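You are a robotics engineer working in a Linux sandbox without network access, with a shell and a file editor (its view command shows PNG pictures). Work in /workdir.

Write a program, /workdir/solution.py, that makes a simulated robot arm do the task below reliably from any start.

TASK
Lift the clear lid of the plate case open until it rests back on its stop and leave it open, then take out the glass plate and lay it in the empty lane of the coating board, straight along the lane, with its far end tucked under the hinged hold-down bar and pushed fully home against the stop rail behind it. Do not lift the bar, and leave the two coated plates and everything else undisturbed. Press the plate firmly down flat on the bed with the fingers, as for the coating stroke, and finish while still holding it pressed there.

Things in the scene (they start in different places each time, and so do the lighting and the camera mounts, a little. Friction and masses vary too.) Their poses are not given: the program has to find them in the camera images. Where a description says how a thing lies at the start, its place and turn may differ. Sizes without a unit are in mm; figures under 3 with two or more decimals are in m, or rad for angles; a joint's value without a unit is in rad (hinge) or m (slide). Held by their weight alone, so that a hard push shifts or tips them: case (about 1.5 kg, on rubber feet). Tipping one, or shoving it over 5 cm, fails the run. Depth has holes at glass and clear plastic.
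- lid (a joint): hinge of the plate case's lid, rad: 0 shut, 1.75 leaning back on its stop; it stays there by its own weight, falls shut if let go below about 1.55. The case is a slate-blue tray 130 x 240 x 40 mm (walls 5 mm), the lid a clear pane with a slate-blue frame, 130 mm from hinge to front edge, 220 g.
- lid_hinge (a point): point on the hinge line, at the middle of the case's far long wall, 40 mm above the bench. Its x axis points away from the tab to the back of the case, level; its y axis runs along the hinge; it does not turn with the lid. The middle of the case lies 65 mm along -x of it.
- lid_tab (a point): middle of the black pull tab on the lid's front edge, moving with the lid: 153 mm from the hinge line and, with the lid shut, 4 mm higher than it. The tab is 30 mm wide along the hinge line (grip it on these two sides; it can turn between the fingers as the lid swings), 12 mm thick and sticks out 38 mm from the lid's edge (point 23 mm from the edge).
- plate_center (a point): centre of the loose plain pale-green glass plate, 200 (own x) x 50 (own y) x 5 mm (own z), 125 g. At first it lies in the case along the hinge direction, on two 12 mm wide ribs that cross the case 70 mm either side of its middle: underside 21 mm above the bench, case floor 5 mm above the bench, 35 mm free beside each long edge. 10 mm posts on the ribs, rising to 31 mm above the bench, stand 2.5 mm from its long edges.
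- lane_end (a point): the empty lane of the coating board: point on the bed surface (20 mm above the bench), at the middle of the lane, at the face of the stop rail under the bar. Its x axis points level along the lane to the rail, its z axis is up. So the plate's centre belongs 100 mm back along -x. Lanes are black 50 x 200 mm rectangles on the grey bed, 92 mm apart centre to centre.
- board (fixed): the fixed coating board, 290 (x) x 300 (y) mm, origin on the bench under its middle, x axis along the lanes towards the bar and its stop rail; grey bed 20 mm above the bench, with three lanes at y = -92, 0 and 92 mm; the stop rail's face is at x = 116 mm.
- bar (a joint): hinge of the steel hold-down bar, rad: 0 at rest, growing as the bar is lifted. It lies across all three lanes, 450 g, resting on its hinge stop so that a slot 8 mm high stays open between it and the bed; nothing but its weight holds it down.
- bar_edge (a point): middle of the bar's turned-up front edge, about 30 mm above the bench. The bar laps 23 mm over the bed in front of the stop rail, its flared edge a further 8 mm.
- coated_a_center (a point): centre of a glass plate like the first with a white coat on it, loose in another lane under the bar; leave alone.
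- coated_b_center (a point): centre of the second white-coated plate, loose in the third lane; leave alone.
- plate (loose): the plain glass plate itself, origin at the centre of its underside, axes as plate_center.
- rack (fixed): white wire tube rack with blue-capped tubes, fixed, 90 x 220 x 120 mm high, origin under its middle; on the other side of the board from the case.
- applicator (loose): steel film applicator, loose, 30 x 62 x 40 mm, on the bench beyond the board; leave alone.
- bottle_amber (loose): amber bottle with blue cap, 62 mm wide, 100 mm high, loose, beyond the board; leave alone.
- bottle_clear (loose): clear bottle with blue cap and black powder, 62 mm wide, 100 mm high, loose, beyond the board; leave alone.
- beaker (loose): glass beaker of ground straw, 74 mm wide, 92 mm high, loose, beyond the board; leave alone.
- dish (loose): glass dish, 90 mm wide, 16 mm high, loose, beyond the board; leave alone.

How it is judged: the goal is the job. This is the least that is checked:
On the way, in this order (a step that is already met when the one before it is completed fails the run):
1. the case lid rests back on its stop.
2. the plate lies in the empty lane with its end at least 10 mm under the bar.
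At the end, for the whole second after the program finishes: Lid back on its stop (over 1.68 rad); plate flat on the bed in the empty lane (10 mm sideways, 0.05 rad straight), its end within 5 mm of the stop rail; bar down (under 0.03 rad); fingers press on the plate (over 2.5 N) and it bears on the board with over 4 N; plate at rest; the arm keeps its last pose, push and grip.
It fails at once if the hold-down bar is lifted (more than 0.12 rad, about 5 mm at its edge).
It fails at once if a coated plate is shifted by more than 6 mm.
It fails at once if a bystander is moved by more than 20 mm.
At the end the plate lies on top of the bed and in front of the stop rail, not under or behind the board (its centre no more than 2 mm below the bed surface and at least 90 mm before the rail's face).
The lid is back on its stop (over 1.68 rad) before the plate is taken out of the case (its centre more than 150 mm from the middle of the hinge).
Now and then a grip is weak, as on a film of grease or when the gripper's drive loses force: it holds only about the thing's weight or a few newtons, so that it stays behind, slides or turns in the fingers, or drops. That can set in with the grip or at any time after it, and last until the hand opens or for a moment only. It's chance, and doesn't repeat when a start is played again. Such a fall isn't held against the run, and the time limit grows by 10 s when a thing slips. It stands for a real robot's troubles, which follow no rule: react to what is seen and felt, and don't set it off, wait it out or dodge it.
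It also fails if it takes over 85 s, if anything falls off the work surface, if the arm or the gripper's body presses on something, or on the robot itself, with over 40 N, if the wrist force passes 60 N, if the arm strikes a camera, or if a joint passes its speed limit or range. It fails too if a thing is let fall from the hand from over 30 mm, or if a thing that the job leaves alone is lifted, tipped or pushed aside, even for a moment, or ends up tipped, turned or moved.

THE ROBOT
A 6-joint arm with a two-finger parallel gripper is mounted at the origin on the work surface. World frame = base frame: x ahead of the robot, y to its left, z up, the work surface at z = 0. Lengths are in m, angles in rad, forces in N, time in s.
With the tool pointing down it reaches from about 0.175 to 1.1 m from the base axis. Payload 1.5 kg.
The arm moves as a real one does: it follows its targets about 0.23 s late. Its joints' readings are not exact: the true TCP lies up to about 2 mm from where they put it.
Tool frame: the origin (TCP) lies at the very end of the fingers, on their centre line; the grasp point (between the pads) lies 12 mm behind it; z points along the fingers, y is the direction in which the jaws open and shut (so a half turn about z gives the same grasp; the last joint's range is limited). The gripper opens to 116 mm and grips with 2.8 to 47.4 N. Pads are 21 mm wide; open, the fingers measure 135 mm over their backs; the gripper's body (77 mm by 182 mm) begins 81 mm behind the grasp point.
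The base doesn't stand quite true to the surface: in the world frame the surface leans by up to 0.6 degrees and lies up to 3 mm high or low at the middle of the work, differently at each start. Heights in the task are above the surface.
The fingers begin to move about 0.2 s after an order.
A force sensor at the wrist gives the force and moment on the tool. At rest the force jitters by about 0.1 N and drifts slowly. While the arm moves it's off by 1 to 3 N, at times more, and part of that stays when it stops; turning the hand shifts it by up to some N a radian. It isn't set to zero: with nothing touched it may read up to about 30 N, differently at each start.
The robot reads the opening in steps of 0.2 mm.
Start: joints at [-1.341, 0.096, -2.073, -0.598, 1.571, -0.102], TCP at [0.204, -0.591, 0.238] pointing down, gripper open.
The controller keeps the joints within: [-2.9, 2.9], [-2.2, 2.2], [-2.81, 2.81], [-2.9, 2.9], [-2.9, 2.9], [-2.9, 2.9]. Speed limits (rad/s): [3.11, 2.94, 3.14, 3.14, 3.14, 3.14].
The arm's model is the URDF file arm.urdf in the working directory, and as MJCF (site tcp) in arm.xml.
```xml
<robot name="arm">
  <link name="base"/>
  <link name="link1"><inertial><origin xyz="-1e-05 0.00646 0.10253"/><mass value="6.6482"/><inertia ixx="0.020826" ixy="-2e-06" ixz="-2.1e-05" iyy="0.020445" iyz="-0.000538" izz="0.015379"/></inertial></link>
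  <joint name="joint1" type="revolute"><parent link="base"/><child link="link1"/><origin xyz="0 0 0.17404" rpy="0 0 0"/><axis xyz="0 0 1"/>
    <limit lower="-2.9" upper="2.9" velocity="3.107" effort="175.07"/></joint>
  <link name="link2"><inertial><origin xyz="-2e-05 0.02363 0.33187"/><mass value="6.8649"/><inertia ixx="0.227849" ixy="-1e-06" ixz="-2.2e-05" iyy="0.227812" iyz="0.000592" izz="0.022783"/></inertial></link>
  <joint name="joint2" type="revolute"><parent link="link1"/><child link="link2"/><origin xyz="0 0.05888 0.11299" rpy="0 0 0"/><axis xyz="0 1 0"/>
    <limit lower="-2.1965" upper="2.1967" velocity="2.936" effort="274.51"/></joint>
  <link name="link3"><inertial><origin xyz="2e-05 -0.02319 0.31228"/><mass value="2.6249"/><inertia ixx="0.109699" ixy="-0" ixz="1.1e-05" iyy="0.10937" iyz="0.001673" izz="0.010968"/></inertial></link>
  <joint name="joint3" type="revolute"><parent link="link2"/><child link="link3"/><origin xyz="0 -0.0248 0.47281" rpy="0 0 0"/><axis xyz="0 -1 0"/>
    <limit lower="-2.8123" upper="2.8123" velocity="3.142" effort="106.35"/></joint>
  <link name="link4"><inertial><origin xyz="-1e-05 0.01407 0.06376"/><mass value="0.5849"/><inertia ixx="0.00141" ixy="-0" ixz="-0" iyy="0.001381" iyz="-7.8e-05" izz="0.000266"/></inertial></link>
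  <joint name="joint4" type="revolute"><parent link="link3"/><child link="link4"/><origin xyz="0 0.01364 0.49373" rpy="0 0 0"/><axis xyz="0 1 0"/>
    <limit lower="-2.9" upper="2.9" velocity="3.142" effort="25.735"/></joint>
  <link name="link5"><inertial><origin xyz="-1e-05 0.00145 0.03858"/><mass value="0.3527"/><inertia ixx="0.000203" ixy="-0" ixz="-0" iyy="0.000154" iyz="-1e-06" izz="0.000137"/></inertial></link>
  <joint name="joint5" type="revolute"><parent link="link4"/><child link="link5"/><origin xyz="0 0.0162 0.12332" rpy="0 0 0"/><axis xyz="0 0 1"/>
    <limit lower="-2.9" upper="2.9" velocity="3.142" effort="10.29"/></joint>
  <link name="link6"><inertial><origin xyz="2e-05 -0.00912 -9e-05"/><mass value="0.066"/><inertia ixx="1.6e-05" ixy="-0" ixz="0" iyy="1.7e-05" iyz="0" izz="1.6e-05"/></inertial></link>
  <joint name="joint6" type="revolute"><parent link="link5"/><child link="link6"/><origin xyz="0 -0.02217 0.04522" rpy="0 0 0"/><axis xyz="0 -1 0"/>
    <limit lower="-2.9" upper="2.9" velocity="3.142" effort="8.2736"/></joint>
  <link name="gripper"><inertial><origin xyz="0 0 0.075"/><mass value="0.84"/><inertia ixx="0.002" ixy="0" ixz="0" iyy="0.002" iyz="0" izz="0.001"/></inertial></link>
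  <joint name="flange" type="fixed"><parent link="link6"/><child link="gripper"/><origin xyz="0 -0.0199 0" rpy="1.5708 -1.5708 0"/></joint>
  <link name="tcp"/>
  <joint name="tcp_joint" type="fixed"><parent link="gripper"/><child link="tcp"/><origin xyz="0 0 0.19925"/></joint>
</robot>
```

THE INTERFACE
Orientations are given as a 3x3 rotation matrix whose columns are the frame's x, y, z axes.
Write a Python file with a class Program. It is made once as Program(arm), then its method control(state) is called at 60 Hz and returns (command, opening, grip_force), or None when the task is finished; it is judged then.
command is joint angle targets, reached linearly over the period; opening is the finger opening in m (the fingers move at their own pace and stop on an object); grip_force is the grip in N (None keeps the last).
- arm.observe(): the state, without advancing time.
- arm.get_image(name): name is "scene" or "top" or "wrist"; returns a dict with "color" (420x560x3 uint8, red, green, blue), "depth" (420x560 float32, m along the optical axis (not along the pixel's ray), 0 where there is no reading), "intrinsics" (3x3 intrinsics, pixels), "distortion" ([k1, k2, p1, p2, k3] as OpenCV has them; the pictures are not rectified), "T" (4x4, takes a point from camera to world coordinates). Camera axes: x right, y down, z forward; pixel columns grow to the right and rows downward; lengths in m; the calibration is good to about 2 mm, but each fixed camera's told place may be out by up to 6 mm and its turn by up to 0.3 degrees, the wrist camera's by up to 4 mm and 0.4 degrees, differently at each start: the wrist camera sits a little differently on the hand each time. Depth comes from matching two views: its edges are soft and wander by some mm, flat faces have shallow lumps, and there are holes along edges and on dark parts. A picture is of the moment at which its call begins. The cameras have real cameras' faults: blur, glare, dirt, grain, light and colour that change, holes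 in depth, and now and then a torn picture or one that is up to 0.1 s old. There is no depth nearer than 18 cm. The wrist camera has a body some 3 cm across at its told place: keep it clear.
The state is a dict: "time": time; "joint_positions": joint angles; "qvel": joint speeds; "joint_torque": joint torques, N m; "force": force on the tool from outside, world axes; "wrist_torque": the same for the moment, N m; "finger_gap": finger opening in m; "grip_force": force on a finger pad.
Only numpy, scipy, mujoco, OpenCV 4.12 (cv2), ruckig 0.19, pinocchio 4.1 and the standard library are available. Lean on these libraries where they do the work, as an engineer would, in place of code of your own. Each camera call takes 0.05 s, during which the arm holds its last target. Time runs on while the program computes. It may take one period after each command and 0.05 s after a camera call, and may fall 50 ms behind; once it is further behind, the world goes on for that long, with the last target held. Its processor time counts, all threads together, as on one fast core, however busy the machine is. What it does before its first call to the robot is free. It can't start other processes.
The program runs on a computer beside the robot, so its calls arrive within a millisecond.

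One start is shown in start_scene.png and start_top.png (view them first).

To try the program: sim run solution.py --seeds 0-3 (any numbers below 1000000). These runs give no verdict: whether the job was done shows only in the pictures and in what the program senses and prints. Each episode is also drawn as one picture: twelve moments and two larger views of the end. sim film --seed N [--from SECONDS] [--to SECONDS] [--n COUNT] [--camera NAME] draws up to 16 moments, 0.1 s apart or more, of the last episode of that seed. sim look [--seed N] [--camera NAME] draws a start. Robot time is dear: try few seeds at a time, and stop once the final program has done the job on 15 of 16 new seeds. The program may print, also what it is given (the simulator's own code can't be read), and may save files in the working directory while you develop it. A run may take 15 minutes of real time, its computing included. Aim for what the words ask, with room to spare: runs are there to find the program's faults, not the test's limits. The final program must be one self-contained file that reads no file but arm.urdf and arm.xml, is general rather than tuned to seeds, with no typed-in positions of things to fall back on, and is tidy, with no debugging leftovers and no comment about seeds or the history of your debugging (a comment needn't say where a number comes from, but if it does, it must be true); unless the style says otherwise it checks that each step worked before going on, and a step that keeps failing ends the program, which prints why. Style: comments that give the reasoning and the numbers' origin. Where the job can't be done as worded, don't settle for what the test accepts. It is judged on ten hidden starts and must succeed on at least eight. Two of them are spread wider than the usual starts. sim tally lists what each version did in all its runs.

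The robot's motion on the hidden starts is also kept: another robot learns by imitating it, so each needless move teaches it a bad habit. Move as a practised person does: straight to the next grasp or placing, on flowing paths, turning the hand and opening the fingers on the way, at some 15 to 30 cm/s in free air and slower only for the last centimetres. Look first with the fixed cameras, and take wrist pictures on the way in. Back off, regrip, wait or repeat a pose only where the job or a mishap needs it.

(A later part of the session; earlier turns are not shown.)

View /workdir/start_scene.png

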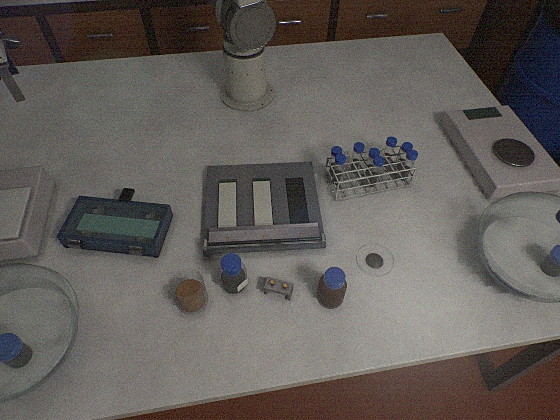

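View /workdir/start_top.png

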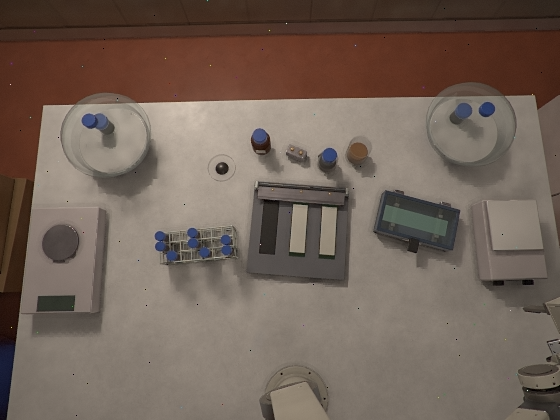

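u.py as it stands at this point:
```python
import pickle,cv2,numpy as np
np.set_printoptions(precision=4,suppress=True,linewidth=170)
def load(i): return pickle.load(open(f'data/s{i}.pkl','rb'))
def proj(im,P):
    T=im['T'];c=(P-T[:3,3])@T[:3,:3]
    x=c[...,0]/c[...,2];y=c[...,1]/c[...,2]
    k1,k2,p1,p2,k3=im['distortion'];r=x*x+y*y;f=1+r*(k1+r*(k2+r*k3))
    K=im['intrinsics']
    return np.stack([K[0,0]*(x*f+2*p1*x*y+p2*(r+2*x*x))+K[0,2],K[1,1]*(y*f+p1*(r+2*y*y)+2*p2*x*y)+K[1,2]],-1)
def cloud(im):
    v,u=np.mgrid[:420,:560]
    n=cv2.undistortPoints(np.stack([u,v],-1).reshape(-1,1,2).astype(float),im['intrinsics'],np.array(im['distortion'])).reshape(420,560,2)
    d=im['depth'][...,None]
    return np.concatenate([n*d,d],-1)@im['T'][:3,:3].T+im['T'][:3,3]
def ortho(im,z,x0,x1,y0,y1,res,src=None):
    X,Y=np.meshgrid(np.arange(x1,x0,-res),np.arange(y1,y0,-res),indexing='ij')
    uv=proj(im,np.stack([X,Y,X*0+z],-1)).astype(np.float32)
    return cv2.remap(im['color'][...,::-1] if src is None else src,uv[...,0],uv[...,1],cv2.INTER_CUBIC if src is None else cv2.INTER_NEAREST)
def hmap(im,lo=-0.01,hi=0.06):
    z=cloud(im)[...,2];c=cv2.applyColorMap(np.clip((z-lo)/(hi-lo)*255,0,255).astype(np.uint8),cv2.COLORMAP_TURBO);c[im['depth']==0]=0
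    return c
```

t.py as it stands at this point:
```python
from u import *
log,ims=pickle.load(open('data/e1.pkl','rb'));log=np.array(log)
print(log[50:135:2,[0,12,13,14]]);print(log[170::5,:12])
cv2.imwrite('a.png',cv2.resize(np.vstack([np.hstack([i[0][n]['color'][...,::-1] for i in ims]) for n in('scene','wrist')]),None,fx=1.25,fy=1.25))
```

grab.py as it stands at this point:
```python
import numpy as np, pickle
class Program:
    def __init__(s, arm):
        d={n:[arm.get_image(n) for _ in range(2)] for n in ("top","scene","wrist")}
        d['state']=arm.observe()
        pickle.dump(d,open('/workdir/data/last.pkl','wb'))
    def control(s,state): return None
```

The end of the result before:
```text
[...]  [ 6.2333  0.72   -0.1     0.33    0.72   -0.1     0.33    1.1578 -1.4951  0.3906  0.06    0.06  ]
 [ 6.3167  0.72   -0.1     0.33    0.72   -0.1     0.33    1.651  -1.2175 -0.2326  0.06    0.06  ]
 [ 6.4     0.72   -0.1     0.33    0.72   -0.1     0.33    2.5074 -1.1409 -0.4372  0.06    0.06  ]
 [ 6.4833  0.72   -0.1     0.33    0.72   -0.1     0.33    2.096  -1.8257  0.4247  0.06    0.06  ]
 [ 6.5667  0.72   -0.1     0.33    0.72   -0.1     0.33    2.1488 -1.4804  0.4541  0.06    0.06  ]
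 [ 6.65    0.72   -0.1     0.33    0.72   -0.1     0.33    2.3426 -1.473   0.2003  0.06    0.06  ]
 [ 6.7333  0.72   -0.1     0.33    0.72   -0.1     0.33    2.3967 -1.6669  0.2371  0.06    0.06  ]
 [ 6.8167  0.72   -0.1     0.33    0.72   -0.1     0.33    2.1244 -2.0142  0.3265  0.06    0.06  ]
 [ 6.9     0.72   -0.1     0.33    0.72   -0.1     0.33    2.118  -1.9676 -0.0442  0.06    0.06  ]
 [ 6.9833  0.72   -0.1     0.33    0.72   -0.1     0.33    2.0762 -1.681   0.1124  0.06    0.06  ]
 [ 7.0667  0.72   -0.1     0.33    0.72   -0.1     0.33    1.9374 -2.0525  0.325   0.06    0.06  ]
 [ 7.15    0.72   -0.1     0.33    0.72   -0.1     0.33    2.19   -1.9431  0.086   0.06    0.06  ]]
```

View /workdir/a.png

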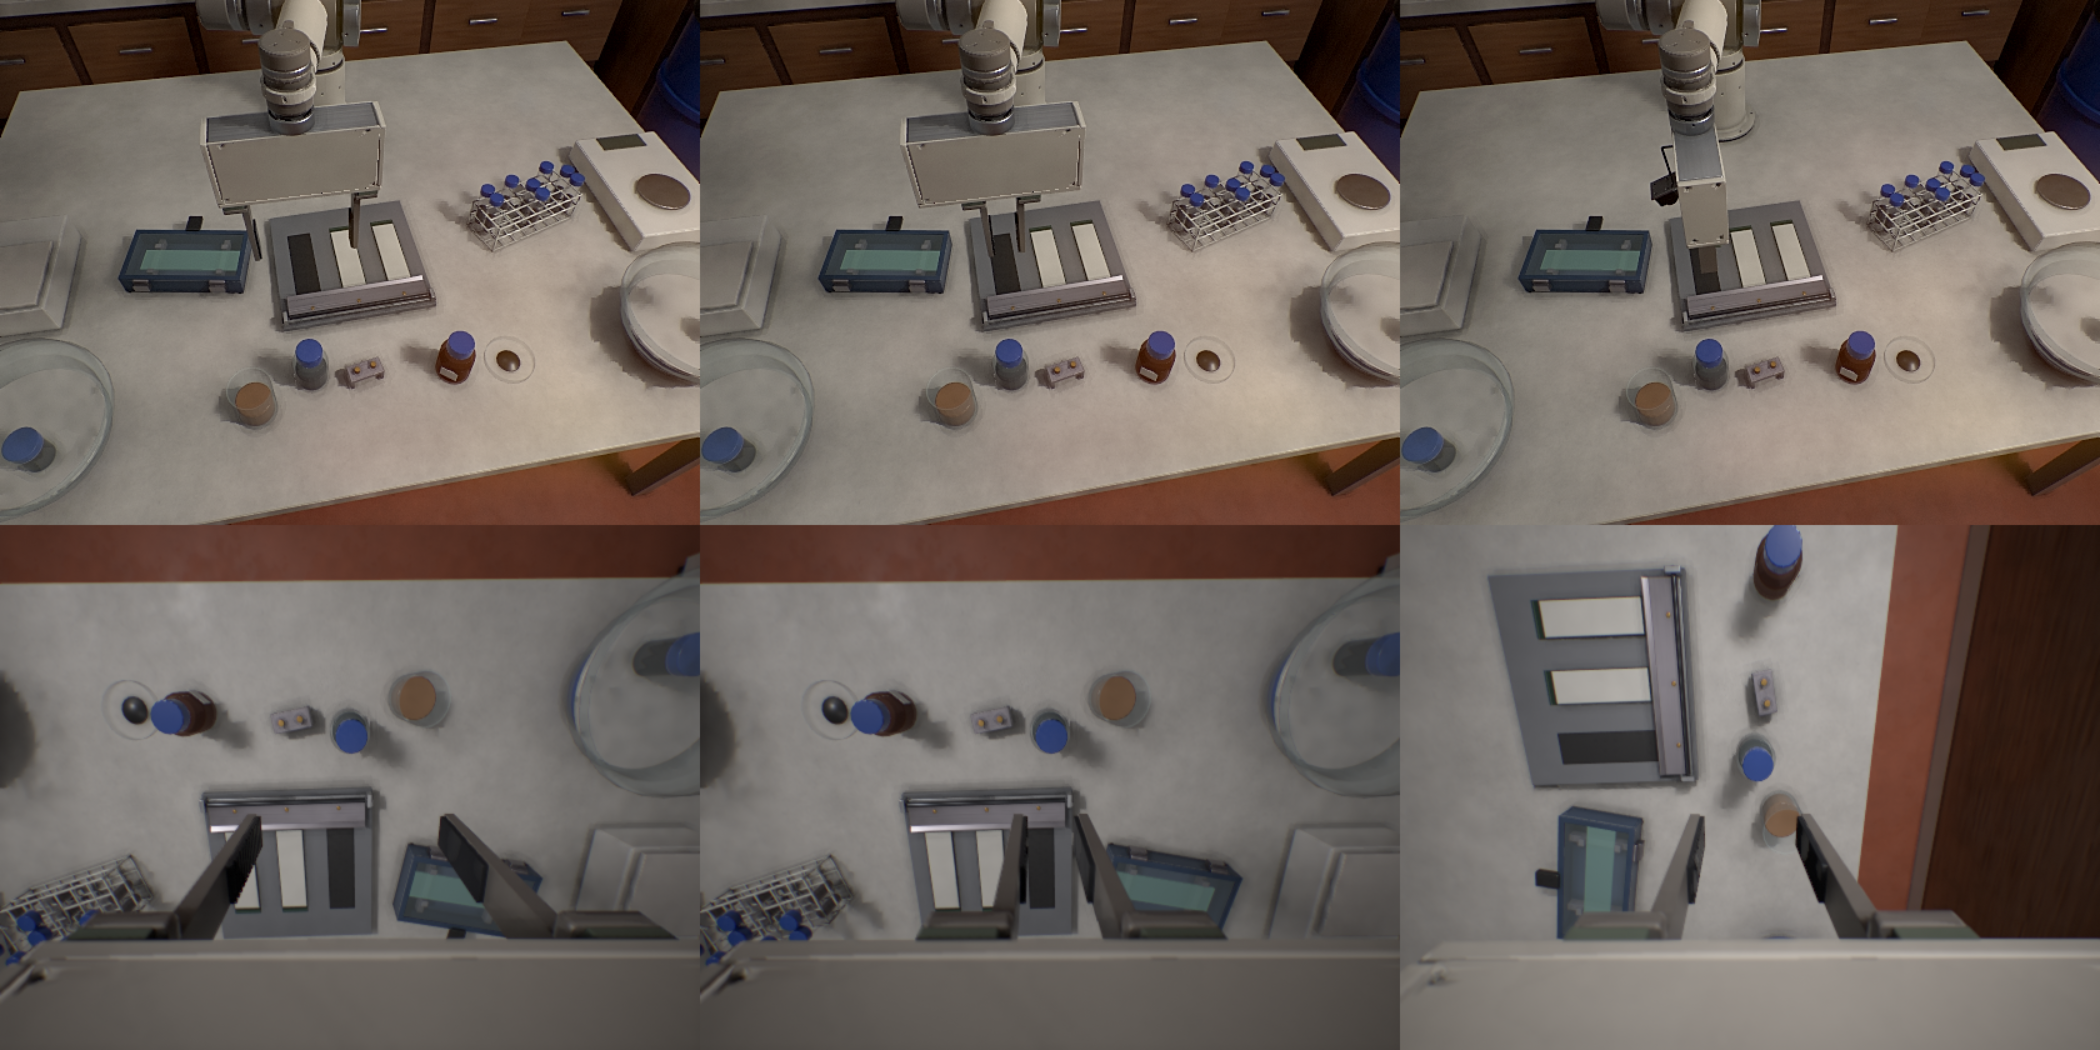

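```bash
cd /workdir; cat >> u.py <<'E'
import mujoco
_m=mujoco.MjModel.from_xml_path('arm.xml');_d=mujoco.MjData(_m)
def fk(q):
    _d.qpos[:]=q;mujoco.mj_kinematics(_m,_d)
    T=np.eye(4);T[:3,:3]=_d.site_xmat[0].reshape(3,3);T[:3,3]=_d.site_xpos[0];return T
E
cat > t.py <<'E'
from u import *
rows=[]
for i in range(6):
    d=load(i);im=d['wrist'][0];T=fk(d['state']['joint_positions'])
    S=4;x0,y0=60,215
    c=cv2.resize(np.clip(im['color'][y0:345,x0:520,::-1]*1.5,0,255).astype(np.uint8),None,fx=S,fy=S,interpolation=cv2.INTER_CUBIC)
    for sg in(-1,1):
        P=np.array([[x,sg*y,z] for x in(-.0105,.0105) for y in(.058,.0675) for z in(0,-.024,-.093)]+[[x,sg*.091,-.093] for x in(-.0385,.0385)])
        for p in proj(im,P@T[:3,:3].T+T[:3,3]): cv2.circle(c,(int((p[0]-x0+.5)*S),int((p[1]-y0+.5)*S)),2,(0,0,255),-1)
    rows.append(c)
cv2.imwrite('a.png',np.vstack(rows[:4]))
E
python3 t.py
```

View /workdir/a.png

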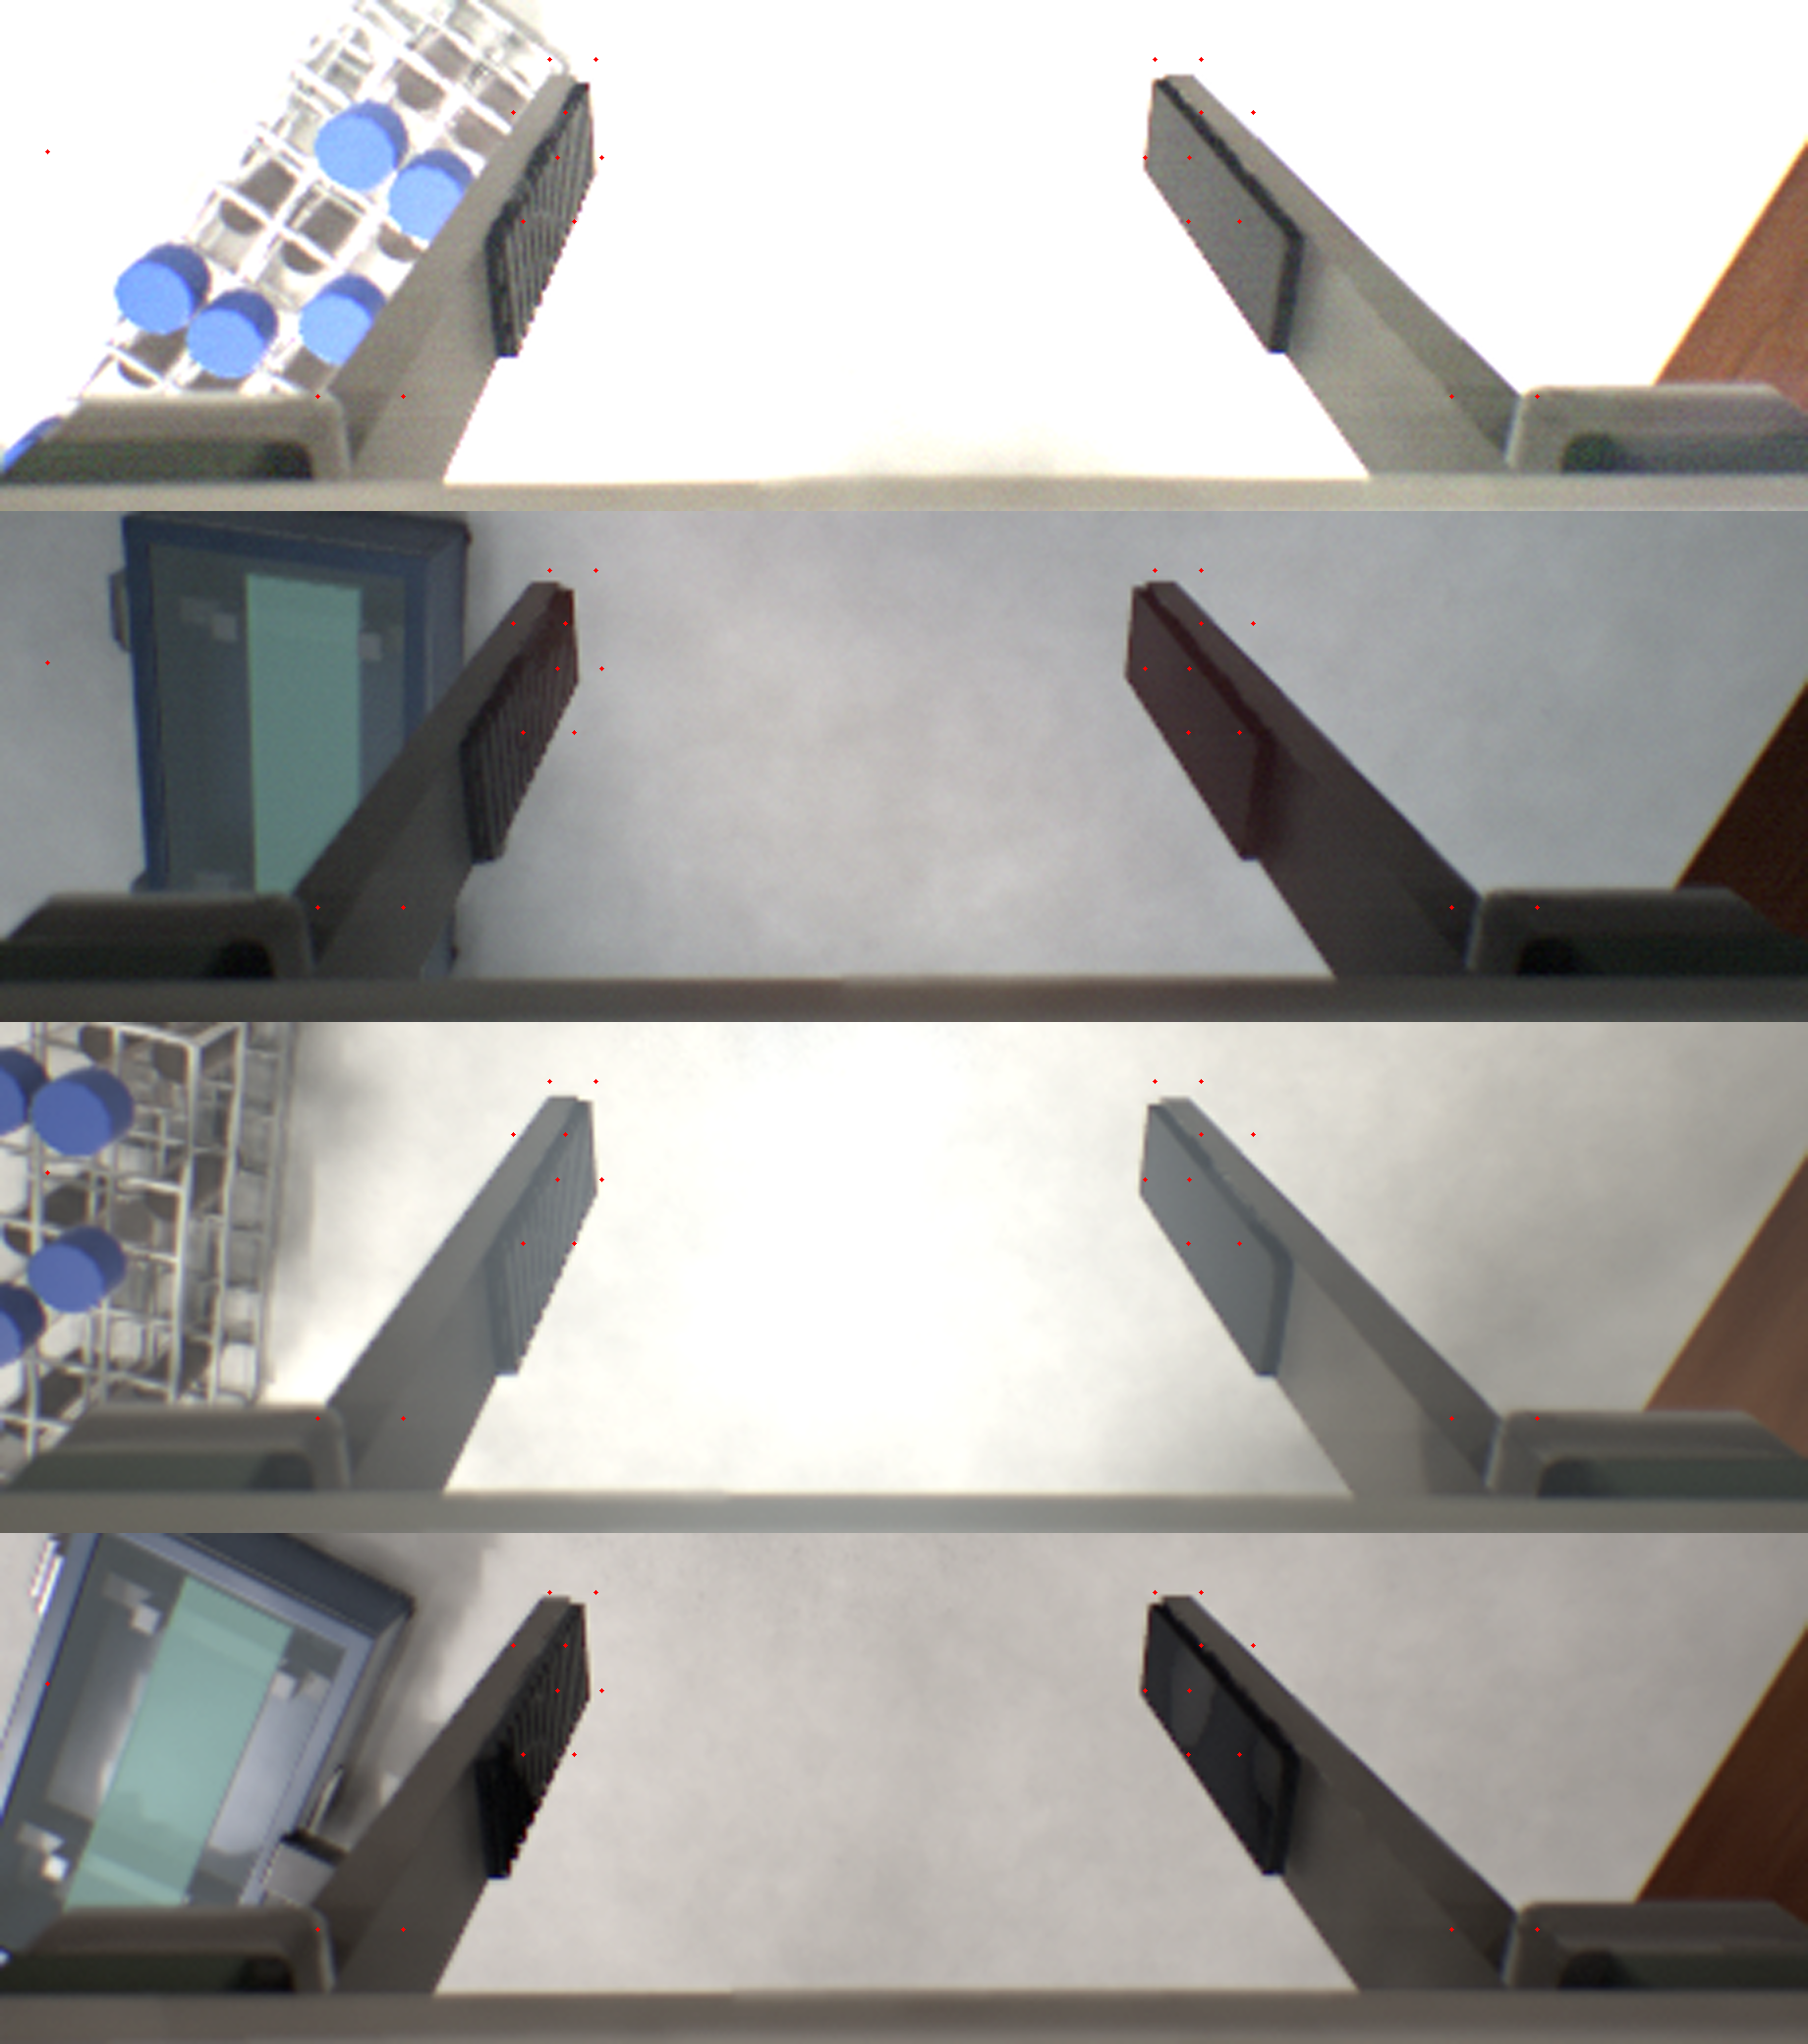

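```bash
cd /workdir; for i in $(seq 16 31); do sim run grab.py --seeds $i >/dev/null; mv data/last.pkl data/s$i.pkl; done
cat > t.py <<'E'
from u import *
tiles=[]
for i in range(32):
    d=load(i);o=[]
    for c in('top','scene'):
        im=d[c][0];P=cloud(im);ok=im['depth']>0;Q=P[ok];Q=Q[(abs(Q[:,2])<.02)&(Q[:,0]>.15)&(Q[:,0]<.9)&(abs(Q[:,1])<.55)]
        A=np.c_[Q[:,0],Q[:,1],np.ones(len(Q))];k=np.ones(len(Q),bool)
        for _ in range(6):
            s=np.linalg.lstsq(A[k],Q[k,2],rcond=None)[0];r=Q[:,2]-A@s;k=abs(r)<2.2*r[k].std()
        h=P[...,2]-P[...,0]*s[0]-P[...,1]*s[1]-s[2]
        res=.002
        hole=ortho(im,.046+s[2]+.5*s[0],.2,.9,-.65,.65,res,(~ok).astype(np.uint8))
        hole=cv2.morphologyEx(hole,cv2.MORPH_OPEN,np.ones((9,9)))
        cs,_=cv2.findContours(hole,cv2.RETR_EXTERNAL,cv2.CHAIN_APPROX_SIMPLE)
        for k in cs:
            (u,v),(a,b),an=cv2.minAreaRect(k)
            if a<b: a,b,an=b,a,an-90
            if 90<a<130 and 45<b<70: o+=[.9-v*res,.65-u*res,a*res,b*res,-an]
        H=ortho(im,.02+s[2]+.5*s[0],.2,.9,-.65,.65,res,np.where(ok,h,-1).astype(np.float32))
        m=cv2.morphologyEx(((H>.011)&(H<.032)).astype(np.uint8),cv2.MORPH_CLOSE,np.ones((7,7)))
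        m=cv2.morphologyEx(m,cv2.MORPH_OPEN,np.ones((15,15)))
        cs,_=cv2.findContours(m,cv2.RETR_EXTERNAL,cv2.CHAIN_APPROX_SIMPLE);k=max(cs,key=cv2.contourArea)
        (u,v),(a,b),an=cv2.minAreaRect(k)
        if an>45: a,b,an=b,a,an-90
        if c=='top':
            o+=[.9-v*res,.65-u*res,a*res,b*res,-an]
            t=ortho(im,.02,.25,.85,-.55,.55,res);t=np.clip(t*(150/np.median(t)),0,255).astype(np.uint8)
            Q=P[ok&(h>.09)&(h<.2)]
            for p in Q: cv2.circle(t,(int((.55-p[1])/res),int((.85-p[0])/res)),0,(0,0,255))
            cv2.putText(t,str(i),(5,20),0,.7,(0,0,0),2);tiles.append(t[:300,:550])
            o+=[Q[(Q[:,0]<.62)&(Q[:,0]>.25)&(abs(Q[:,1])<.45),2].max()]
    print(i,np.round(o,3))
cv2.imwrite('a.png',np.vstack([np.hstack(tiles[r*4:r*4+4]) for r in range(8)]))
E
python3 t.py
```

View /workdir/a.png

```text
0 [ 0.462  0.425  0.219  0.112 -9.162  0.542 -0.01   0.307  0.299 -8.584  0.125  0.458  0.425  0.221  0.111 -8.973]
1 [ 0.387 -0.343  0.217  0.11  10.886  0.528  0.024  0.305  0.298  6.582  0.125  0.392 -0.352  0.222  0.112 10.934]
2 [ 0.414  0.368  0.219  0.11  -8.31   0.515 -0.005  0.308  0.294 -7.009  0.128  0.401  0.375  0.222  0.111 -7.815]
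3 [  0.454  -0.339   0.221   0.112 -10.176   0.501  -0.015   0.306   0.293   1.353   0.125   0.458  -0.335   0.219   0.109 -10.469]
4 [ 0.471 -0.378  0.219  0.11   4.086  0.56   0.001  0.304  0.302 -6.74   0.12   0.47  -0.379  0.221  0.108  4.611]
5 [ 0.454  0.401  0.222  0.111 18.435  0.551  0.011  0.306  0.295 -3.576  0.117  0.45   0.398  0.221  0.111 19.359]
6 [ 0.492  0.367  0.222  0.111 15.068  0.534 -0.007  0.304  0.295 -1.123  0.125  0.493  0.365  0.219  0.11  15.092]
7 [ 0.406  0.325  0.218  0.109 -3.521  0.536  0.017  0.305  0.294 -3.434  0.121  0.403  0.334  0.221  0.106 -3.053]
8 [ 0.514 -0.294  0.222  0.112 -5.477  0.516  0.016  0.309  0.294  4.289  0.121  0.52  -0.293  0.22   0.11  -5.572]
9 [ 0.486 -0.314  0.221  0.112  7.028  0.561 -0.008  0.305  0.293  4.014  0.123  0.482 -0.316  0.22   0.108  7.306]
10 [  0.443   0.342   0.219   0.111 -15.524   0.497   0.018   0.303   0.294  -5.274   0.12    0.446   0.345   0.221   0.112 -15.376]
11 [  0.469  -0.402   0.221   0.112 -24.044   0.497   0.      0.308   0.299  -8.005   0.117   0.475  -0.408   0.221   0.112 -23.749]
12 [ 0.531  0.373  0.219  0.112  2.463  0.512  0.022  0.307  0.297 -5.29   0.123  0.538  0.364  0.216  0.105  2.203]
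13 [ 0.465 -0.402  0.216  0.11  -0.     0.564  0.02   0.309  0.3   -3.641  0.127  0.456 -0.408  0.216  0.104 -0.   ]
14 [ 0.381  0.422  0.221  0.112 27.937  0.552 -0.     0.306  0.298  5.08   0.125  0.382  0.422  0.219  0.111 27.474]
15 [ 0.51  -0.36   0.219  0.112 10.204  0.544  0.011  0.309  0.293 -6.71   0.126  0.507 -0.359  0.22   0.109 10.62 ]
16 [ 0.407 -0.364  0.221  0.11  -4.574  0.528 -0.006  0.301  0.293 -1.668  0.122  0.415 -0.355  0.22   0.108 -5.042]
17 [ 0.487 -0.32   0.22   0.111 18.741  0.533  0.008  0.312  0.296  0.474  0.122  0.499 -0.322  0.22   0.108 19.179]
18 [ 0.502  0.377  0.222  0.112  8.471  0.524  0.012  0.309  0.3   -6.34   0.118  0.505  0.377  0.219  0.108  8.427]
19 [ 0.561 -0.335  0.218  0.11  -0.     0.53   0.022  0.309  0.297 -6.17   0.115  0.554 -0.338  0.218  0.105  1.245]
20 [  0.439  -0.346   0.222   0.112 -27.719   0.516  -0.004   0.304   0.296  -0.      0.126   0.437  -0.343   0.222   0.113 -27.646]
21 [ 0.468  0.437  0.218  0.111 -6.009  0.558  0.011  0.308  0.297 -6.404  0.128  0.464  0.43   0.218  0.108 -5.711]
22 [ 0.495  0.37   0.216  0.108 -6.34   0.514 -0.013  0.3    0.293  1.975  0.13   0.489  0.38   0.219  0.112 -6.17 ]
23 [ 0.394  0.392  0.221  0.112 10.62   0.549  0.003  0.312  0.301 -6.399  0.119  0.391  0.393  0.218  0.109 11.31 ]
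24 [ 0.406 -0.387  0.216  0.11  -2.862  0.514  0.004  0.305  0.291 -0.551  0.126  0.413 -0.393  0.217  0.107 -2.322]
25 [ 0.42   0.387  0.22   0.112 -7.001  0.503 -0.02   0.307  0.299 -1.577  0.115  0.426  0.383  0.217  0.108 -7.253]
26 [ 0.408  0.342  0.221  0.112 24.027  0.524 -0.008  0.307  0.292  3.106  0.124  0.415  0.341  0.219  0.112 23.962]
27 [ 0.385  0.352  0.222  0.113 26.565  0.55  -0.011  0.306  0.295 -2.246  0.122  0.387  0.356  0.219  0.109 26.565]
28 [  0.479  -0.405   0.221   0.111 -18.048   0.553   0.019   0.308   0.299  -6.809   0.126   0.478  -0.404   0.219   0.11  -18.189]
29 [  0.48   -0.328   0.223   0.112 -24.624   0.5    -0.001   0.307   0.298  -3.888   0.116   0.481  -0.329   0.222   0.11  -25.145]
30 [  0.483   0.324   0.22    0.112 -14.931   0.507  -0.004   0.303   0.291   1.364   0.121   0.497   0.327   0.219   0.109 -15.322]
31 [ 0.482  0.359  0.217  0.109 -2.911  0.564 -0.016  0.302  0.295 -0.707  0.125  0.474  0.356  0.218  0.107 -2.77 ]
```

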